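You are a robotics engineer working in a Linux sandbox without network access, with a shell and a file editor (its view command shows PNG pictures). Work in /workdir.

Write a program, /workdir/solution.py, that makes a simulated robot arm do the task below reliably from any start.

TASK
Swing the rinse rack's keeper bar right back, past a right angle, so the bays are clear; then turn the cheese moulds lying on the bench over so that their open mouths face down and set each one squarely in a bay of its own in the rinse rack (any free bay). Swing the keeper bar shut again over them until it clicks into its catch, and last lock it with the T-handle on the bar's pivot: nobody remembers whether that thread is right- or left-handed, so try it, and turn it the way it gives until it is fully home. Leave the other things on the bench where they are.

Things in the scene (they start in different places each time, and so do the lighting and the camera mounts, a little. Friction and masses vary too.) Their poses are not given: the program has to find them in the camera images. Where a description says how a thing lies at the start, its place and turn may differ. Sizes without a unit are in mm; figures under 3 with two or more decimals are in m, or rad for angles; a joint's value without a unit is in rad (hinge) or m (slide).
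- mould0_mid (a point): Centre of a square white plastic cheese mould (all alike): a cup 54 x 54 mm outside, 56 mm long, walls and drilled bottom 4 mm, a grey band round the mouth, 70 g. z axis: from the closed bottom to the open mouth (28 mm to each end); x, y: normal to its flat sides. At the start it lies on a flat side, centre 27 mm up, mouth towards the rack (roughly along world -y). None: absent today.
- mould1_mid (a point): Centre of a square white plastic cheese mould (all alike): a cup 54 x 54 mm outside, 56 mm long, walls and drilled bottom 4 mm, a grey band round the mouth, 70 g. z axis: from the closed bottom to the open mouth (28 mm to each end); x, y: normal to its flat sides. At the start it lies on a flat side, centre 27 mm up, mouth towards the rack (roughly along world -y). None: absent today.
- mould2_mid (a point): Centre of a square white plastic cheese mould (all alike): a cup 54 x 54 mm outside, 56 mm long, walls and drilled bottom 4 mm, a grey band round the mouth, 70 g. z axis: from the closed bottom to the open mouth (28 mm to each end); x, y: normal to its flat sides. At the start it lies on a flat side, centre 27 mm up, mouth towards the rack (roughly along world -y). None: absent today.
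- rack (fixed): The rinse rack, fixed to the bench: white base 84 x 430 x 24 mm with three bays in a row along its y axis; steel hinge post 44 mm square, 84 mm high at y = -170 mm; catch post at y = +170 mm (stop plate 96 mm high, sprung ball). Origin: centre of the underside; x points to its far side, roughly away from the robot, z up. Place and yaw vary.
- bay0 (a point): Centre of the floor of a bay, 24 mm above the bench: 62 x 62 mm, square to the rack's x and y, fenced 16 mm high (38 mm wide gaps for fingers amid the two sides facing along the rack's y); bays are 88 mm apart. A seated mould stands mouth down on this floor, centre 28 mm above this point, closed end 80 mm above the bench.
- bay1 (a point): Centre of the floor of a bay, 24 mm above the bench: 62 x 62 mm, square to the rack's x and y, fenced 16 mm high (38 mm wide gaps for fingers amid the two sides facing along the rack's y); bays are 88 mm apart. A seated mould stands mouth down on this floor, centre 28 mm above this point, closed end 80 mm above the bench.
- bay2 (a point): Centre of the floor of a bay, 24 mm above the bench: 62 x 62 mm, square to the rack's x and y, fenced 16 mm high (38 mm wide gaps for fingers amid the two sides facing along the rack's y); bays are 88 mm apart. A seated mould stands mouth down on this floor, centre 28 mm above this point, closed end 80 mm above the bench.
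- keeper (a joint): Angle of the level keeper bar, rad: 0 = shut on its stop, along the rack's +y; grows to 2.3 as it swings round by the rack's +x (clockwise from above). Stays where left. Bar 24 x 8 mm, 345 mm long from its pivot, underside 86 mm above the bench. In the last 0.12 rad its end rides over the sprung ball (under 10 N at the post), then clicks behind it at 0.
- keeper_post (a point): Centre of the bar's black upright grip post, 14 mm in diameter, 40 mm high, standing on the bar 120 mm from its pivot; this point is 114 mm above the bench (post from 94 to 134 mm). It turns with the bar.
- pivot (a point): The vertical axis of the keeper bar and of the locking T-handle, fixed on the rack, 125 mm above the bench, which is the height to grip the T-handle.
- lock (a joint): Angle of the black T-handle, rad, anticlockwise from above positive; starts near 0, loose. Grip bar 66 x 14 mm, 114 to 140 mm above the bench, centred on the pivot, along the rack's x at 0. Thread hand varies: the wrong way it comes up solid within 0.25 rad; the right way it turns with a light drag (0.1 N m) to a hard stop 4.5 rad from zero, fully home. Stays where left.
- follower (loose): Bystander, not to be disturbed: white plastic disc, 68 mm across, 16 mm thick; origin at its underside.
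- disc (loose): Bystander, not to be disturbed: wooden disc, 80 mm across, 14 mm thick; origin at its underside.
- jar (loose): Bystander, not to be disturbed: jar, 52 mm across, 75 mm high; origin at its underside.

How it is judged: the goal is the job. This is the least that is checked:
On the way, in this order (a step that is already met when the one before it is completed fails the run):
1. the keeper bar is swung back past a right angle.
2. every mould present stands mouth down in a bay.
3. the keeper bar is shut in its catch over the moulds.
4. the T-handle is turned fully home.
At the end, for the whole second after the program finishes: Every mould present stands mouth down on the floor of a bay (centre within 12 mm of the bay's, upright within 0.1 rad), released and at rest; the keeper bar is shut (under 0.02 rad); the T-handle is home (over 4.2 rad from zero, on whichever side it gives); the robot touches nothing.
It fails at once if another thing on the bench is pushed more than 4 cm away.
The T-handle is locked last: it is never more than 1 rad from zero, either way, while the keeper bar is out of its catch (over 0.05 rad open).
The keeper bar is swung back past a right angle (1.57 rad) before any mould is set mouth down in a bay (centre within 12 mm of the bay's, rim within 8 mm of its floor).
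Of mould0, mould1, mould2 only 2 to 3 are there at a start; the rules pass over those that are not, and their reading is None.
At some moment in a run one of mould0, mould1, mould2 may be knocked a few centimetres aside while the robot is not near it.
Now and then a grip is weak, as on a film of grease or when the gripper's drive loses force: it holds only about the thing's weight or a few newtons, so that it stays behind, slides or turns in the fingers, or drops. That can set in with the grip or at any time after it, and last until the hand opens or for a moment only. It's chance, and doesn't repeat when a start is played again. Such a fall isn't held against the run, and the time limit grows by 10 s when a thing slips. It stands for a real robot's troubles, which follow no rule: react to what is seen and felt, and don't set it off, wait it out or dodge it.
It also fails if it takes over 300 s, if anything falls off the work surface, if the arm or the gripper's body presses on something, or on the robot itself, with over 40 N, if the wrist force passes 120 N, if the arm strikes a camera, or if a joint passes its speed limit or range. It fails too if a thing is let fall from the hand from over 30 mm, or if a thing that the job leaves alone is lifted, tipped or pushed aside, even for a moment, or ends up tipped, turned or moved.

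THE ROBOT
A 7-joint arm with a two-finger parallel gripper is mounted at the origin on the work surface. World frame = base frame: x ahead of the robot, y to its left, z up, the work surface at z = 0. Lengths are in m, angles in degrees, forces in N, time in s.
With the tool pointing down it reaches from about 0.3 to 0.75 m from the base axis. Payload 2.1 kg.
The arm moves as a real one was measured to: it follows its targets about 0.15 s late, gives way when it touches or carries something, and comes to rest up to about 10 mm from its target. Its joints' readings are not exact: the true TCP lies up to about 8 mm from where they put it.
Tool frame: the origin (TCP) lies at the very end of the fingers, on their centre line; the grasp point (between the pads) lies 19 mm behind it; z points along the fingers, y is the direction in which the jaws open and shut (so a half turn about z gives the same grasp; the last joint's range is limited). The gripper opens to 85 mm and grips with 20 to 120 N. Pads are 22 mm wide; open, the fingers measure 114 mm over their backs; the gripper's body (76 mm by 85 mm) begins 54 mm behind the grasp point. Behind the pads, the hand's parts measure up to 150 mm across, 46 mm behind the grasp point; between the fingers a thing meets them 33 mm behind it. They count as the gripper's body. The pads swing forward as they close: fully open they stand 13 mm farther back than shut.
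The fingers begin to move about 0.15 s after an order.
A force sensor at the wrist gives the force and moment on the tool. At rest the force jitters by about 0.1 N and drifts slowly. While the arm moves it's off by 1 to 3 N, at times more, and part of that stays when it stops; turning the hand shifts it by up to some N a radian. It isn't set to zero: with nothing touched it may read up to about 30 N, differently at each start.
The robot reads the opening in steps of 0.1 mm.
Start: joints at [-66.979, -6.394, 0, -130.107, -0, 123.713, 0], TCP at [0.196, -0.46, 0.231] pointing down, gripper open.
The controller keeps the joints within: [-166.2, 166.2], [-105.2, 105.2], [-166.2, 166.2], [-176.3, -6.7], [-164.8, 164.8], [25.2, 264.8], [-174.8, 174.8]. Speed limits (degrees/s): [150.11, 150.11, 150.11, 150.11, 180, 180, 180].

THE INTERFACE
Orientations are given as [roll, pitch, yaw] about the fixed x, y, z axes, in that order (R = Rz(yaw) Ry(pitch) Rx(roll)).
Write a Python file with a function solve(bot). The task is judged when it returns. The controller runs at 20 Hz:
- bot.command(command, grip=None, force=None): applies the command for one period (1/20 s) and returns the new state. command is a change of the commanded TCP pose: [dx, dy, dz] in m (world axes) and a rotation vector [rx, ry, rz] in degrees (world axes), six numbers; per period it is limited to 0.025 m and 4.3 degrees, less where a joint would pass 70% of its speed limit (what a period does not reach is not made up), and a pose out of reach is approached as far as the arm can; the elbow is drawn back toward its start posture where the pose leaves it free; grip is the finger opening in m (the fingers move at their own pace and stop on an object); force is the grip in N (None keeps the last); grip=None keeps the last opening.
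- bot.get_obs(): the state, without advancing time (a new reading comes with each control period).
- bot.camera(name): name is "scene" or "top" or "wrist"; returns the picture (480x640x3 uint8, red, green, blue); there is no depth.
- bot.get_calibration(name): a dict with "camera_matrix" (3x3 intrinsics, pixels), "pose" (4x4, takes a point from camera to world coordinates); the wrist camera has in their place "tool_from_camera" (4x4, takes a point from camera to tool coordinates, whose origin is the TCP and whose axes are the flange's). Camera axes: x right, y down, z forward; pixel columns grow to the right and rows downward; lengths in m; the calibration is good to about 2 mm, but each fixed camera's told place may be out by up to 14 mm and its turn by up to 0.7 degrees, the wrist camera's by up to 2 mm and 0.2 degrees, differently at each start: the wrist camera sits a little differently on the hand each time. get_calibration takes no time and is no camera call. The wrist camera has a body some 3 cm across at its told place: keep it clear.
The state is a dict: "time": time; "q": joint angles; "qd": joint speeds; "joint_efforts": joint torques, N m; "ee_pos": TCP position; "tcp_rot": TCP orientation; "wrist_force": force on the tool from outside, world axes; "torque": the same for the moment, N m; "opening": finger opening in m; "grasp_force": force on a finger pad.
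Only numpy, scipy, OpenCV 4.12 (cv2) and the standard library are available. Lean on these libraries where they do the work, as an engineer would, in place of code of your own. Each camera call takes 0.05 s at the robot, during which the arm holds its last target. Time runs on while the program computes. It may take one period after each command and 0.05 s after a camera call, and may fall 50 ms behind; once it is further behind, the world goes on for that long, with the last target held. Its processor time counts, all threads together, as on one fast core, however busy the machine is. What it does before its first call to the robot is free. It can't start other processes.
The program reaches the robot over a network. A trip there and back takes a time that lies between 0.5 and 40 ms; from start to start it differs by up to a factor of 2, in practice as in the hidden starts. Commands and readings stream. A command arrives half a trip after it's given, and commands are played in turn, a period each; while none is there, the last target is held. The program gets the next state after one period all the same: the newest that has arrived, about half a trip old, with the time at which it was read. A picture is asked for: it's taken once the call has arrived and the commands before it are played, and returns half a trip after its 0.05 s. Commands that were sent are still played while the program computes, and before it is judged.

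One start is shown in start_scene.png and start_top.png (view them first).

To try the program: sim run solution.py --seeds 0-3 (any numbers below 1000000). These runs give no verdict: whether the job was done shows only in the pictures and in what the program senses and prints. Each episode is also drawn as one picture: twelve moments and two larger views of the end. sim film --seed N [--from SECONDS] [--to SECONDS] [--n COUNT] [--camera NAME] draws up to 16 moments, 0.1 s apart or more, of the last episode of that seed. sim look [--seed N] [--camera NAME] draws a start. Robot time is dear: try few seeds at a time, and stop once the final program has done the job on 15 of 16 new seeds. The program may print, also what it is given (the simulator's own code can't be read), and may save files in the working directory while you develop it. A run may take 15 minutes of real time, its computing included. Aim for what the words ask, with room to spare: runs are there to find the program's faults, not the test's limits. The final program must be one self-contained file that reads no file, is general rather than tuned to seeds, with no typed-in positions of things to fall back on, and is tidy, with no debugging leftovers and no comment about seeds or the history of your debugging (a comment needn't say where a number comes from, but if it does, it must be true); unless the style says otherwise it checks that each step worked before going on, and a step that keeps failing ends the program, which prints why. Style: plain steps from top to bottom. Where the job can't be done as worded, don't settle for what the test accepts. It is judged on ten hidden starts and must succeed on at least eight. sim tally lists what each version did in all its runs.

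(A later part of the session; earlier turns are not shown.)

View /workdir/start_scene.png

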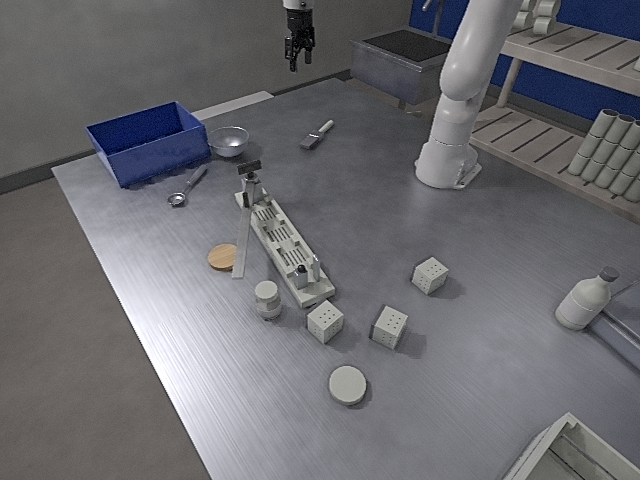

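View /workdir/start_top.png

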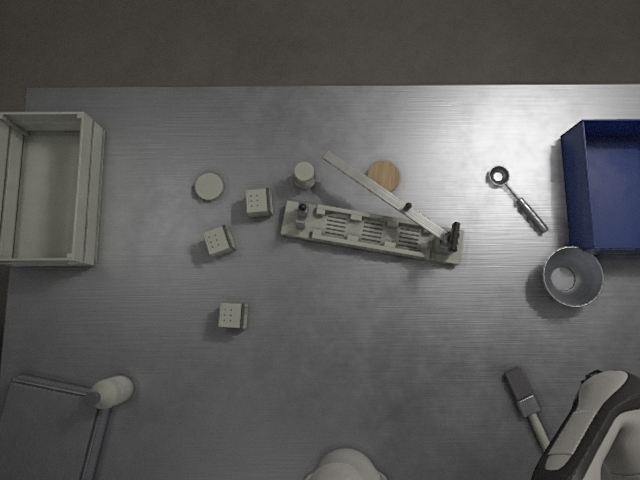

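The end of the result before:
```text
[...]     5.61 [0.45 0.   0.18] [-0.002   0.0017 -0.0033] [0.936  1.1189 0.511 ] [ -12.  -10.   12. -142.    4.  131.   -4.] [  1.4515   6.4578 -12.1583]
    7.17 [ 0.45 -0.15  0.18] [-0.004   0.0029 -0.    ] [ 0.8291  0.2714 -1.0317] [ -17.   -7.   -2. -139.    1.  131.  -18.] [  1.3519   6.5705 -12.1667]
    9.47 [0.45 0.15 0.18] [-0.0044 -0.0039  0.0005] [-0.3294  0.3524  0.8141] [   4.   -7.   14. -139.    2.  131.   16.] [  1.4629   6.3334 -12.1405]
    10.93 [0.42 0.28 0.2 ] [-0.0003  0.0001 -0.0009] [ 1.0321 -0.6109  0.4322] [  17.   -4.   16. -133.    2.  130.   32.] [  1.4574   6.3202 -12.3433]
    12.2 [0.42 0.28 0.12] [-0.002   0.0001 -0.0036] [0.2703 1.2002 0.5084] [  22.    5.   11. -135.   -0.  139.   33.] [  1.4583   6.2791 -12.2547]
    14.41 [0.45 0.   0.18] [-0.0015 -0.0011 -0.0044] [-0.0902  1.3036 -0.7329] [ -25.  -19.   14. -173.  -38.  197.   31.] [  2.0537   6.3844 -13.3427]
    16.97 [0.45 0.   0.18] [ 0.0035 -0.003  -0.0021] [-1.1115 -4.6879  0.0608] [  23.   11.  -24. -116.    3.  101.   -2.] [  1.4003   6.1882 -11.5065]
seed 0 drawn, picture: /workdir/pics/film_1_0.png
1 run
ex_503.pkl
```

```bash
cd /workdir; python3 -c "
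import cv2,numpy as np,pickle
cal,shots,log=pickle.load(open('d/ex_503.pkl','rb'))
w=[s[1][...,::-1] for s in shots if s[0]=='wrist']
cv2.imwrite('m.png',np.vstack([np.hstack(w[i:i+3]) for i in (0,3,6)]))
s=[s[1][...,::-1] for s in shots if s[0]=='scene']
cv2.imwrite('m2.png',np.vstack([np.hstack(s[i:i+2]) for i in (3,8)]))
"
```

View /workdir/m.png

View /workdir/m2.png

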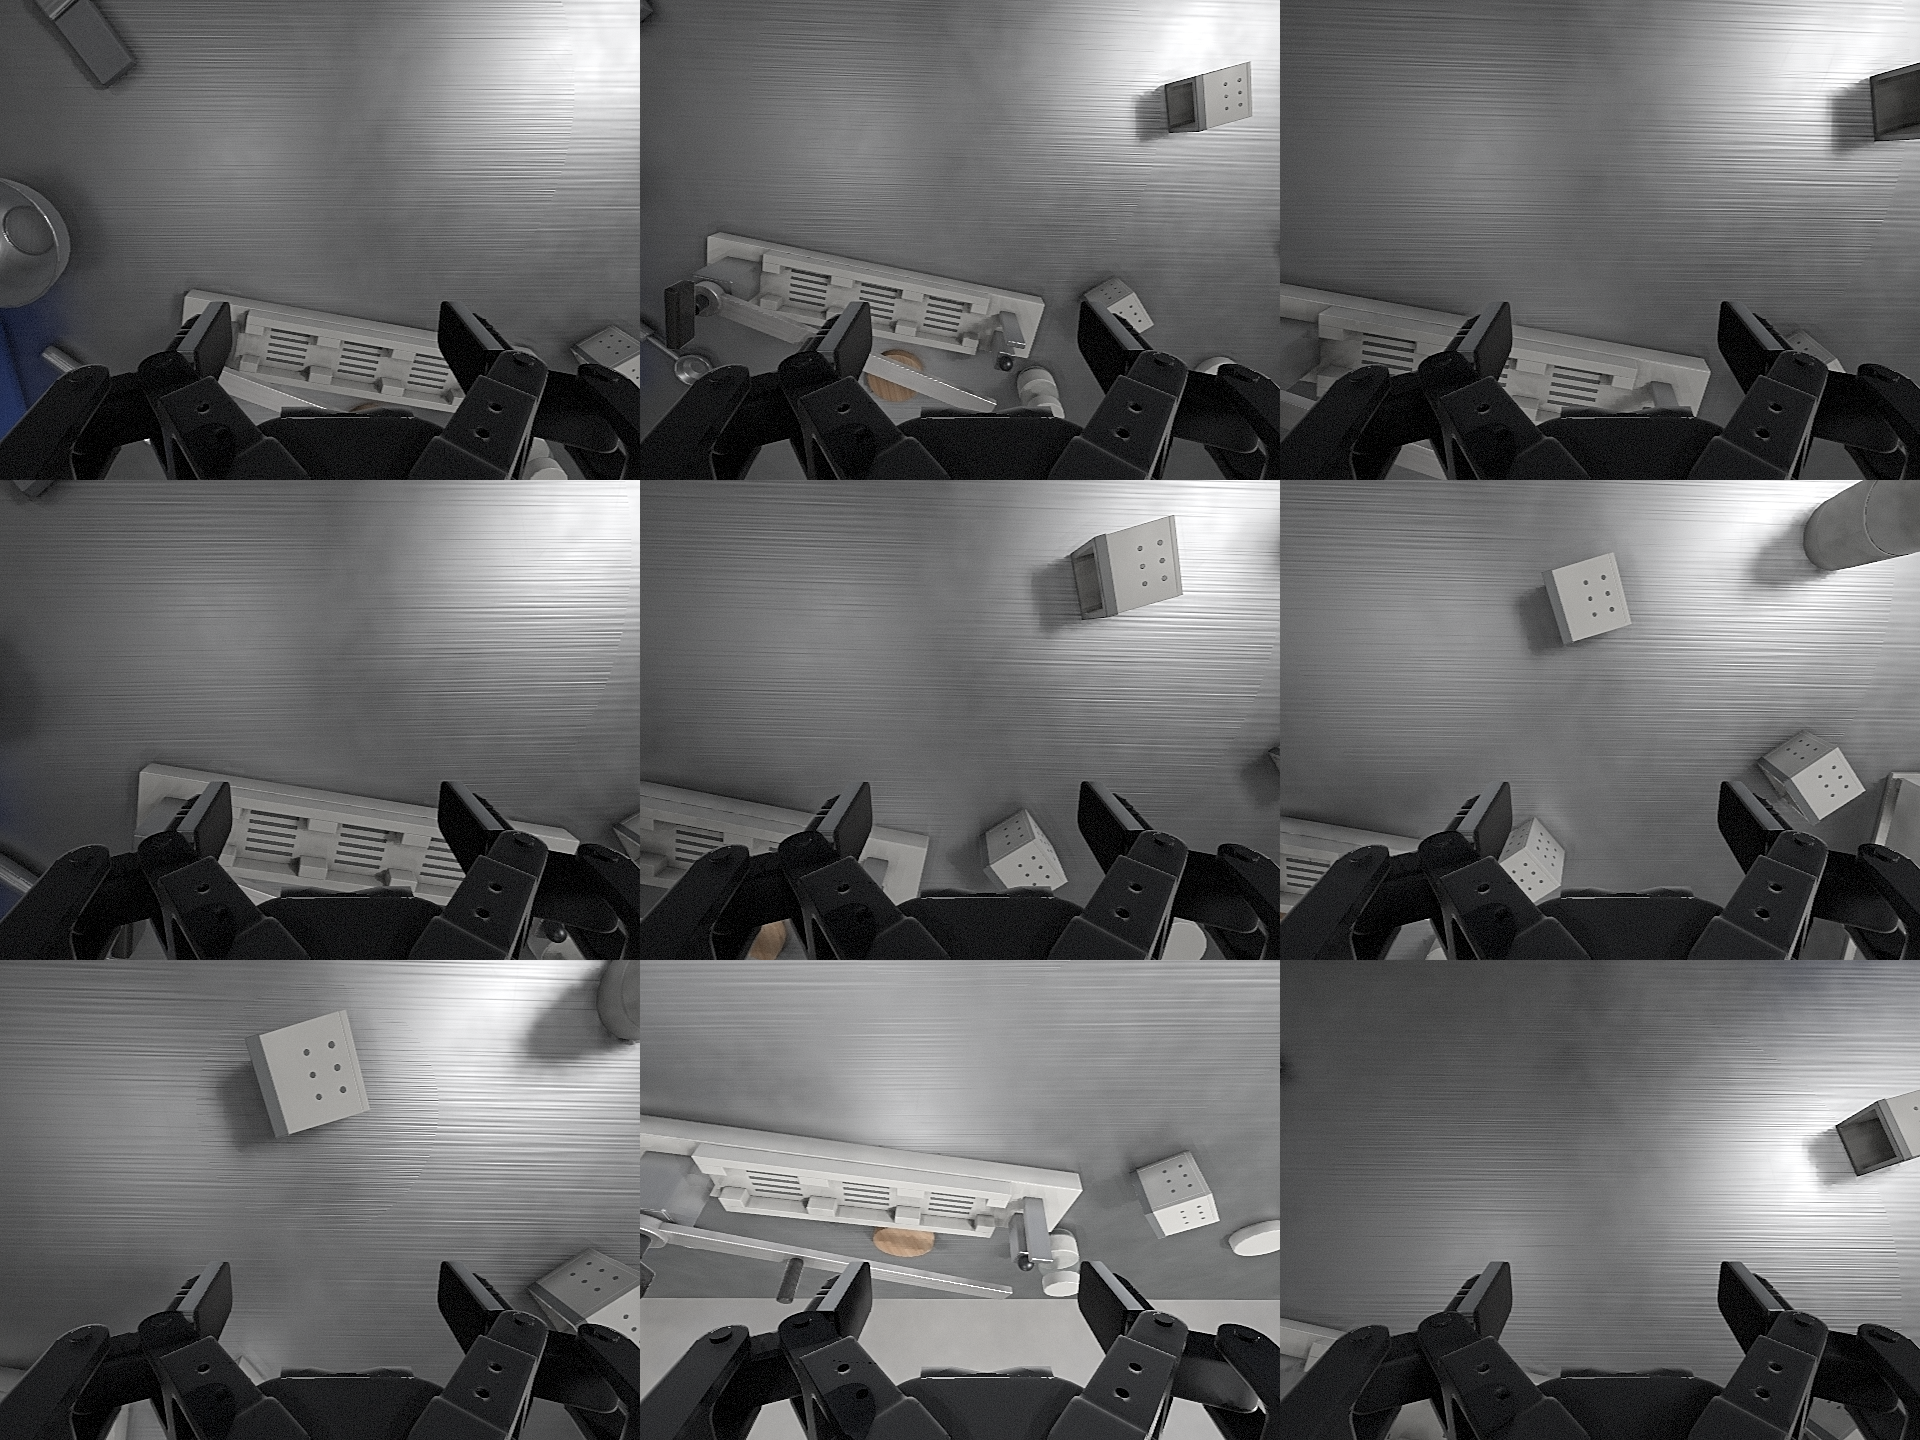

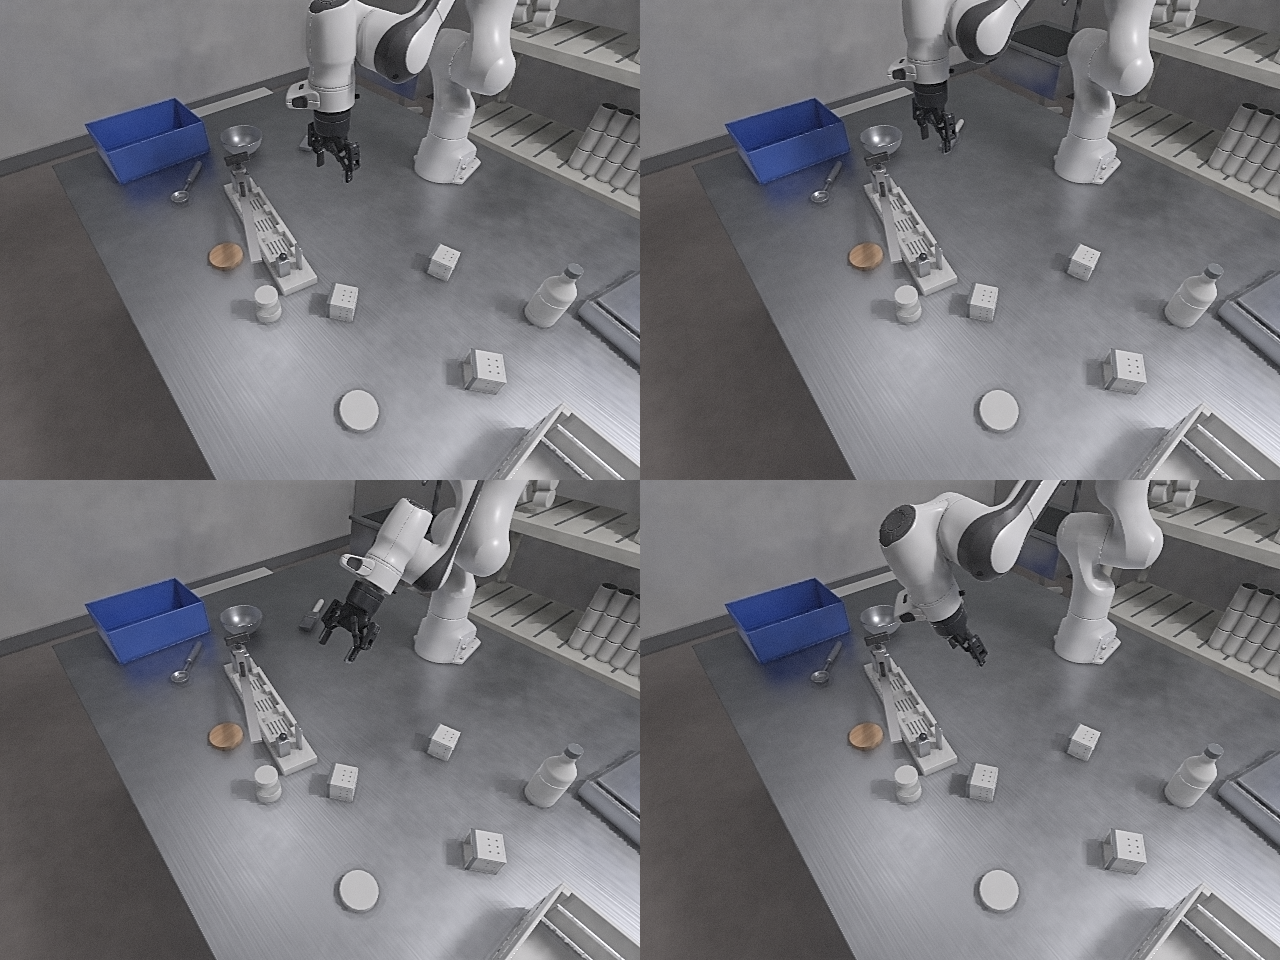

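```bash
cd /workdir; python3 - <<'E'
import re
s=open('explore.py').read()
a=s.index('    for p,r in [');b=s.index('        move(p,r); shot')
s=s[:a]+'''    for p,r in [((.55,-.12,.25),down(-8)),((.56,0,.25),down(-8)),((.55,-.14,.16),down(-8)),((.57,0,.12),down(-8)),((.59,.17,.14),down(-8)),((.5,0,.13),down(-8,-30)),((.55,0,.25),down(-8)),((.55,-.03,.2),down(-98)),((.55,-.05,.12),down(-98)),((.55,.24,.12),down(-98)),((.55,.27,.1),down(-90,-35)),((.5,.3,.3),down(0)),((.36,.24,.08),down(0))]:
'''+s[b:]
s=s.replace("shot('wrist'); shot('scene');shot('top')","shot('wrist')").replace("print(o)","pass").replace("print(cal)","pass").replace("d/ex_","d/ex2_").replace("v=0.3,w=60","v=0.25,w=45")
open('explore2.py','w').write(s)
E
sim run explore2.py --seeds 0
python3 -c "
import cv2,numpy as np,pickle
cal,shots,log=pickle.load(open('d/ex2_503.pkl','rb'))
w=[s[1][...,::-1] for s in shots if s[0]=='wrist']
w=w[:6]+w[7:]
cv2.imwrite('m.png',np.vstack([np.hstack(w[i:i+3]) for i in (0,3,6,9)]))
"
```

View /workdir/m.png

```text
seed 0: ran (29.81 s)
  peaks (forces smoothed over 0.04 s; joint_speed as a share of its limit): {'wrist_N': 2.54, 'joint_speed': 0.71}
  printed:
    3.63 [ 0.55 -0.12  0.25] [ 0.0006  0.0018 -0.0009] [ 0.3    -1.2047 -0.9327] [ -27.    2.   15. -117.   -0.  121.   -3.] [  1.4513   6.7315 -12.546 ]
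    5.0 [0.56 0.   0.25] [ 0.0018  0.0006 -0.0015] [ 0.4963 -0.8332  0.5446] [ -14.    2.   14. -117.   -0.  120.    8.] [  1.7345   6.7043 -12.2897]
    6.67 [ 0.55 -0.14  0.16] [-0.0043  0.0012 -0.001 ] [ 0.5988  0.9484 -0.9283] [ -17.   10.    3. -121.   -0.  130.   -5.] [  1.6854   6.789  -12.0966]
    8.19 [0.57 0.   0.12] [-0.0063  0.0013  0.0006] [0.8042 0.9433 0.4022] [  -6.   14.    6. -122.   -1.  135.    8.] [  1.6886   6.8135 -12.0651]
    9.87 [0.59 0.17 0.14] [-0.0011  0.0007 -0.    ] [ 1.0339 -0.7226  0.4499] [   9.   18.    7. -113.   -2.  132.   25.] [  1.5622   6.6424 -12.2597]
    11.68 [0.5  0.   0.13] [ 0.0014  0.0025 -0.0054] [-0.7502  1.8582  0.0246] [  -5.   -2.   -4. -153.  -64.  179.   63.] [  2.0525   6.4635 -12.9584]
    13.36 [0.55 0.   0.25] [ 0.0016 -0.0008 -0.013 ] [-2.0041 -3.8382 -0.4737] [   9.   -1.   -9. -124.   -3.  127.   11.] [  1.7159   6.5678 -12.3379]
    17.02 [ 0.55 -0.03  0.2 ] [-0.0048  0.0035 -0.0112] [-2.4423  1.2563  0.7463] [   3.    5.   -5. -123.   -3.  127.   97.] [  4.7485   6.9207 -12.2723]
    18.14 [ 0.55 -0.05  0.12] [-0.0009  0.0031 -0.0148] [-2.7543  1.8653 -0.7473] [   1.   14.   -5. -125.   -3.  137.   97.] [  4.6962   6.7366 -12.3652]
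    20.52 [0.55 0.24 0.12] [-0.002   0.003  -0.0114] [-1.6012  0.7479  0.4201] [  20.   20.    5. -114.   -4.  133.  124.] [  4.7254   6.7677 -12.3758]
    22.33 [0.55 0.27 0.1 ] [-0.0012  0.0031 -0.0136] [-1.2624  0.6709 -0.2112] [ 42.  41.  -6. -86. -25. 102. 138.] [  4.6356   6.8065 -13.3579]
    26.16 [0.5 0.3 0.3] [ 0.0058  0.0013 -0.0154] [-1.284  -4.1266 -0.5608] [  34.    4.   -2. -111.   -4.  117.   34.] [  1.595    6.3137 -12.5215]
    28.43 [0.36 0.24 0.08] [-0.0029 -0.0013 -0.0104] [-0.9243 -1.6517  0.2891] [  34.    0.    0. -152.   -4.  153.   37.] [  1.4489   6.4486 -12.1984]
seed 0 drawn, picture: /workdir/pics/film_2_0.png
1 run
```

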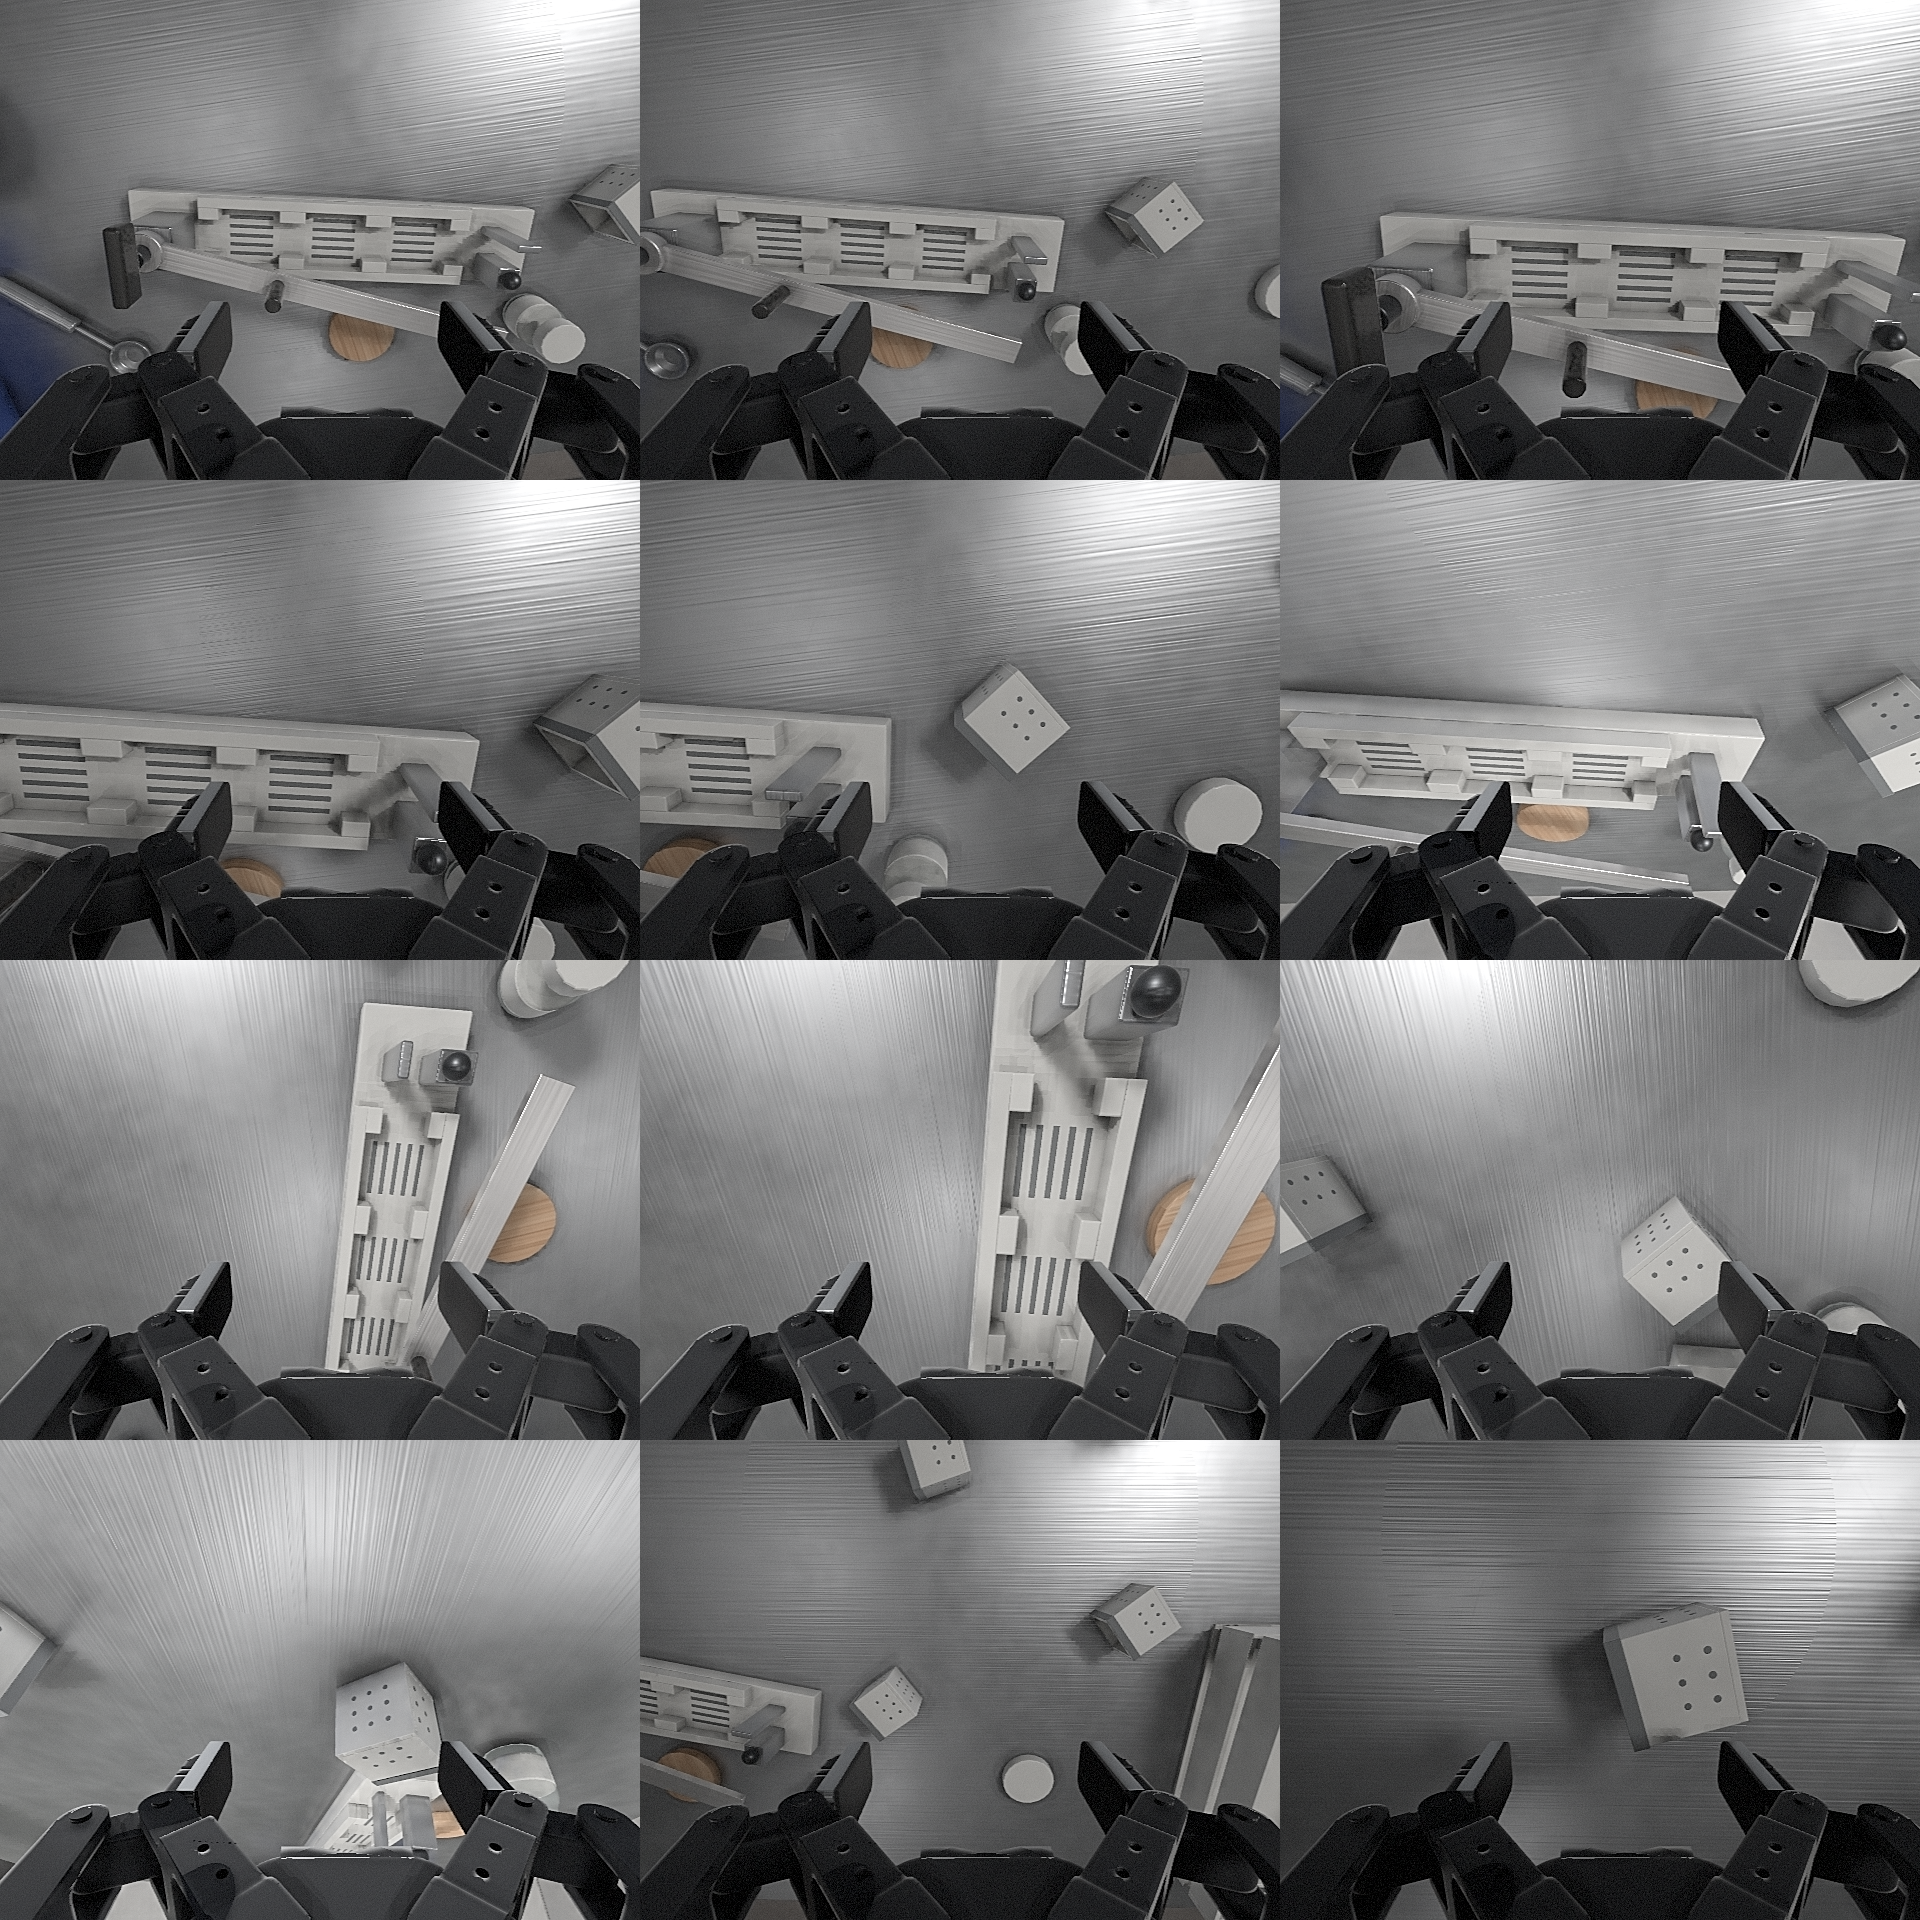

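```bash
cd /workdir; cat > dev.py <<'E'
import numpy as np, cv2, pickle
from scipy.spatial.transform import Rotation as Rot
np.set_printoptions(precision=4,suppress=True,linewidth=150)
def T_of(o):
    T=np.eye(4);T[:3,:3]=Rot.from_euler('xyz',o['tcp_rot'],degrees=True).as_matrix();T[:3,3]=o['ee_pos'];return T
def rect(im,K,T,c,z,res,size,yaw=0):
    cs,sn=np.cos(yaw),np.sin(yaw)
    A=np.array([[cs*res,sn*res,0],[sn*res,-cs*res,0],[0,0,0],[0,0,1.]])
    A[:3,2]=np.array([c[0],c[1],z])-A[:3,0]*size[0]/2-A[:3,1]*size[1]/2
    H=K@np.linalg.inv(T)[:3]@A
    return cv2.warpPerspective(im,H,size,flags=cv2.WARP_INVERSE_MAP|cv2.INTER_CUBIC)
def back(K,T,u,z):
    d=T[:3,:3]@np.linalg.solve(K,[u[0],u[1],1]);return T[:3,3]+d*(z-T[2,3])/d[2]
E
python3 - <<'E'
from dev import *
cal,shots,log=pickle.load(open('d/ex2_503.pkl','rb'))
K=cal['wrist']['camera_matrix'];X=cal['wrist']['tool_from_camera']
w=[(s[1],T_of(s[2])@X) for s in shots if s[0]=='wrist']
out=[]
for i in (1,2,3,7,8):
    out.append(rect(w[i][0],K,w[i][1],(.562,-.03),.024,.00033333,(1500,330),np.radians(90-11)))
cv2.imwrite('m.png',np.vstack(out))
out=[]
for i,u in ((4,(378,238)),(9,(398,315)),(12,(400,240))):
    c=back(K,w[i][1],u,.054);print(c)
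    out.append(rect(w[i][0],K,w[i][1],c,.054,.0002,(500,500)))
cv2.imwrite('m2.png',np.hstack(out))
def fk(q):
    a=[0,0,0,.0825,-.0825,0,.088];d=[.333,0,.316,0,.384,0,0];al=np.radians([0,-90,90,90,-90,90,90])
    T=np.eye(4)
    for i in range(7):
        c,s=np.cos(q[i]),np.sin(q[i]);ca,sa=np.cos(al[i]),np.sin(al[i])
        T=T@np.array([[c,-s,0,a[i]],[s*ca,c*ca,-sa,-sa*d[i]],[s*sa,c*sa,ca,ca*d[i]],[0,0,0,1]])
    return T
for o in log[::100]: print((np.linalg.inv(fk(np.radians(o['q'])))@T_of(o))[:3].ravel())
for o in log[50:80]: print(o['time'],o['ee_pos'],o['tcp_rot'],o['wrist_force'],o['torque'])
E
```

View /workdir/m.png

View /workdir/m2.png

```text
[0.5872 0.2066 0.054 ]
[0.5856 0.2012 0.054 ]
[0.3317 0.2701 0.054 ]
[ 1.     -0.      0.      0.      0.      1.     -0.     -0.     -0.      0.      1.      0.2804]
[ 1.     -0.     -0.      0.      0.      1.     -0.     -0.      0.      0.      1.      0.2804]
[ 1.     -0.     -0.     -0.      0.      1.     -0.     -0.      0.      0.      1.      0.2804]
[ 1.     -0.     -0.     -0.      0.      1.     -0.     -0.      0.      0.      1.      0.2804]
[ 1.     -0.     -0.     -0.      0.      1.      0.      0.      0.     -0.      1.      0.2804]
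[ 1.     -0.     -0.     -0.      0.      1.     -0.     -0.      0.      0.      1.      0.2804]
2.6833 [ 0.5204 -0.144   0.2486] [-179.5208   -1.7236  -14.5393] [  1.8956   7.1346 -12.8324] [0.1502 0.0724 0.0324]
2.7333 [ 0.5254 -0.1392  0.2488] [-179.5019   -1.6934  -13.659 ] [  2.5001   7.5227 -13.1951] [0.1474 0.0594 0.0293]
2.7833 [ 0.5301 -0.1348  0.249 ] [-179.4924   -1.6617  -12.8459] [  2.7988   7.0388 -13.1947] [0.1446 0.0613 0.0083]
2.8333 [ 0.5344 -0.1309  0.2491] [-179.4873   -1.6309  -12.099 ] [  2.1091   7.4491 -12.2328] [0.1438 0.0572 0.0181]
2.8833 [ 0.5382 -0.1273  0.2492] [-179.4793   -1.5968  -11.4321] [  2.0434   6.3244 -12.1754] [0.1483 0.0538 0.0234]
2.9333 [ 0.5416 -0.1241  0.2492] [-179.4753   -1.5499  -10.8345] [  2.06     7.2608 -12.1999] [0.1443 0.0406 0.0159]
2.9833 [ 0.5445 -0.1215  0.2492] [-179.4728   -1.5088  -10.3182] [  1.9764   6.4824 -12.0898] [0.1318 0.0524 0.0274]
3.0333 [ 0.5469 -0.1193  0.2492] [-179.4664   -1.4593   -9.8917] [  2.2158   6.6161 -11.7118] [0.1506 0.0303 0.0176]
3.0833 [ 0.5488 -0.1177  0.2492] [-179.4614   -1.4119   -9.5538] [  2.3574   7.5478 -12.0726] [0.1478 0.0392 0.026 ]
3.1333 [ 0.55   -0.1168  0.2491] [-179.4565   -1.3533   -9.3172] [  1.8895   7.0501 -12.4076] [0.1369 0.036  0.0171]
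3.1833 [ 0.5507 -0.1166  0.249 ] [-179.4537   -1.2996   -9.1731] [  1.8624   6.7805 -12.4864] [0.1383 0.0479 0.0257]
3.2333 [ 0.5509 -0.1169  0.249 ] [-179.4496   -1.2547   -9.091 ] [  1.8713   6.5881 -12.4965] [0.1228 0.0588 0.0021]
3.2833 [ 0.5509 -0.1174  0.249 ] [-179.4531   -1.2158   -9.0478] [  1.7574   6.5581 -12.3199] [0.1094 0.0512 0.0181]
3.3333 [ 0.5507 -0.1181  0.249 ] [-179.4633   -1.189    -9.0291] [  1.6078   6.4826 -12.3535] [0.1088 0.071  0.0115]
3.3833 [ 0.5506 -0.1184  0.2491] [-179.4744   -1.1767   -9.01  ] [  1.5251   6.5023 -12.4293] [0.1025 0.0755 0.0181]
3.4333 [ 0.5505 -0.1186  0.2491] [-179.4854   -1.1682   -8.9934] [  1.5544   6.5978 -12.2707] [0.1064 0.0744 0.0122]
3.4833 [ 0.5505 -0.1186  0.2491] [-179.4969   -1.156    -8.9766] [  1.5308   6.7278 -12.3246] [0.1062 0.0687 0.0212]
3.5333 [ 0.5505 -0.1184  0.2491] [-179.5042   -1.1534   -8.9646] [  1.6729   6.8077 -12.4387] [0.1109 0.0619 0.0191]
3.5833 [ 0.5506 -0.1183  0.2491] [-179.5172   -1.1549   -8.9487] [  1.5483   6.705  -12.294 ] [0.1304 0.0668 0.0196]
3.6333 [ 0.5506 -0.1182  0.2491] [-179.5258   -1.1474   -8.9375] [  1.4513   6.7315 -12.546 ] [0.1296 0.0636 0.0177]
3.75 [ 0.5506 -0.1182  0.249 ] [-179.5461   -1.14     -8.9313] [  1.5938   6.7455 -12.4527] [0.1207 0.0574 0.0076]
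3.8 [ 0.5506 -0.1183  0.249 ] [-179.5575   -1.1394   -8.9231] [  1.58     6.5911 -12.3437] [0.102  0.071  0.0139]
3.85 [ 0.5506 -0.1181  0.249 ] [-179.5636   -1.136    -8.9003] [  1.5793   6.1502 -12.2792] [0.0624 0.0721 0.0059]
3.9 [ 0.5508 -0.1169  0.2489] [-179.5647   -1.1207   -8.7834] [  1.4872   5.2842 -12.672 ] [0.0196 0.0867 0.0209]
3.95 [ 0.5513 -0.1139  0.2489] [-179.5671   -1.0901   -8.4666] [  1.349    5.3948 -12.5448] [-0.0137  0.0873  0.0113]
4.0 [ 0.5522 -0.1082  0.2488] [-179.5613   -1.0406   -8.0004] [  0.7595   5.2669 -12.4378] [-0.0373  0.0784  0.0155]
4.05 [ 0.5535 -0.0999  0.2488] [-179.5514   -0.99     -7.6437] [  1.6538   4.8326 -12.0308] [-0.023   0.0818  0.0075]
4.1 [ 0.5551 -0.089   0.2487] [-179.5317   -0.9358   -7.3636] [  1.9524   4.695  -12.2776] [-0.0083  0.0628  0.0038]
4.15 [ 0.5569 -0.0759  0.2486] [-179.5049   -0.8895   -7.1306] [  2.1121   4.6913 -12.7395] [0.0354 0.0384 0.0059]
4.2 [ 0.5585 -0.0615  0.2486] [-179.4728   -0.8496   -6.9426] [  2.6314   5.4594 -11.5155] [0.0942 0.0332 0.0025]
```

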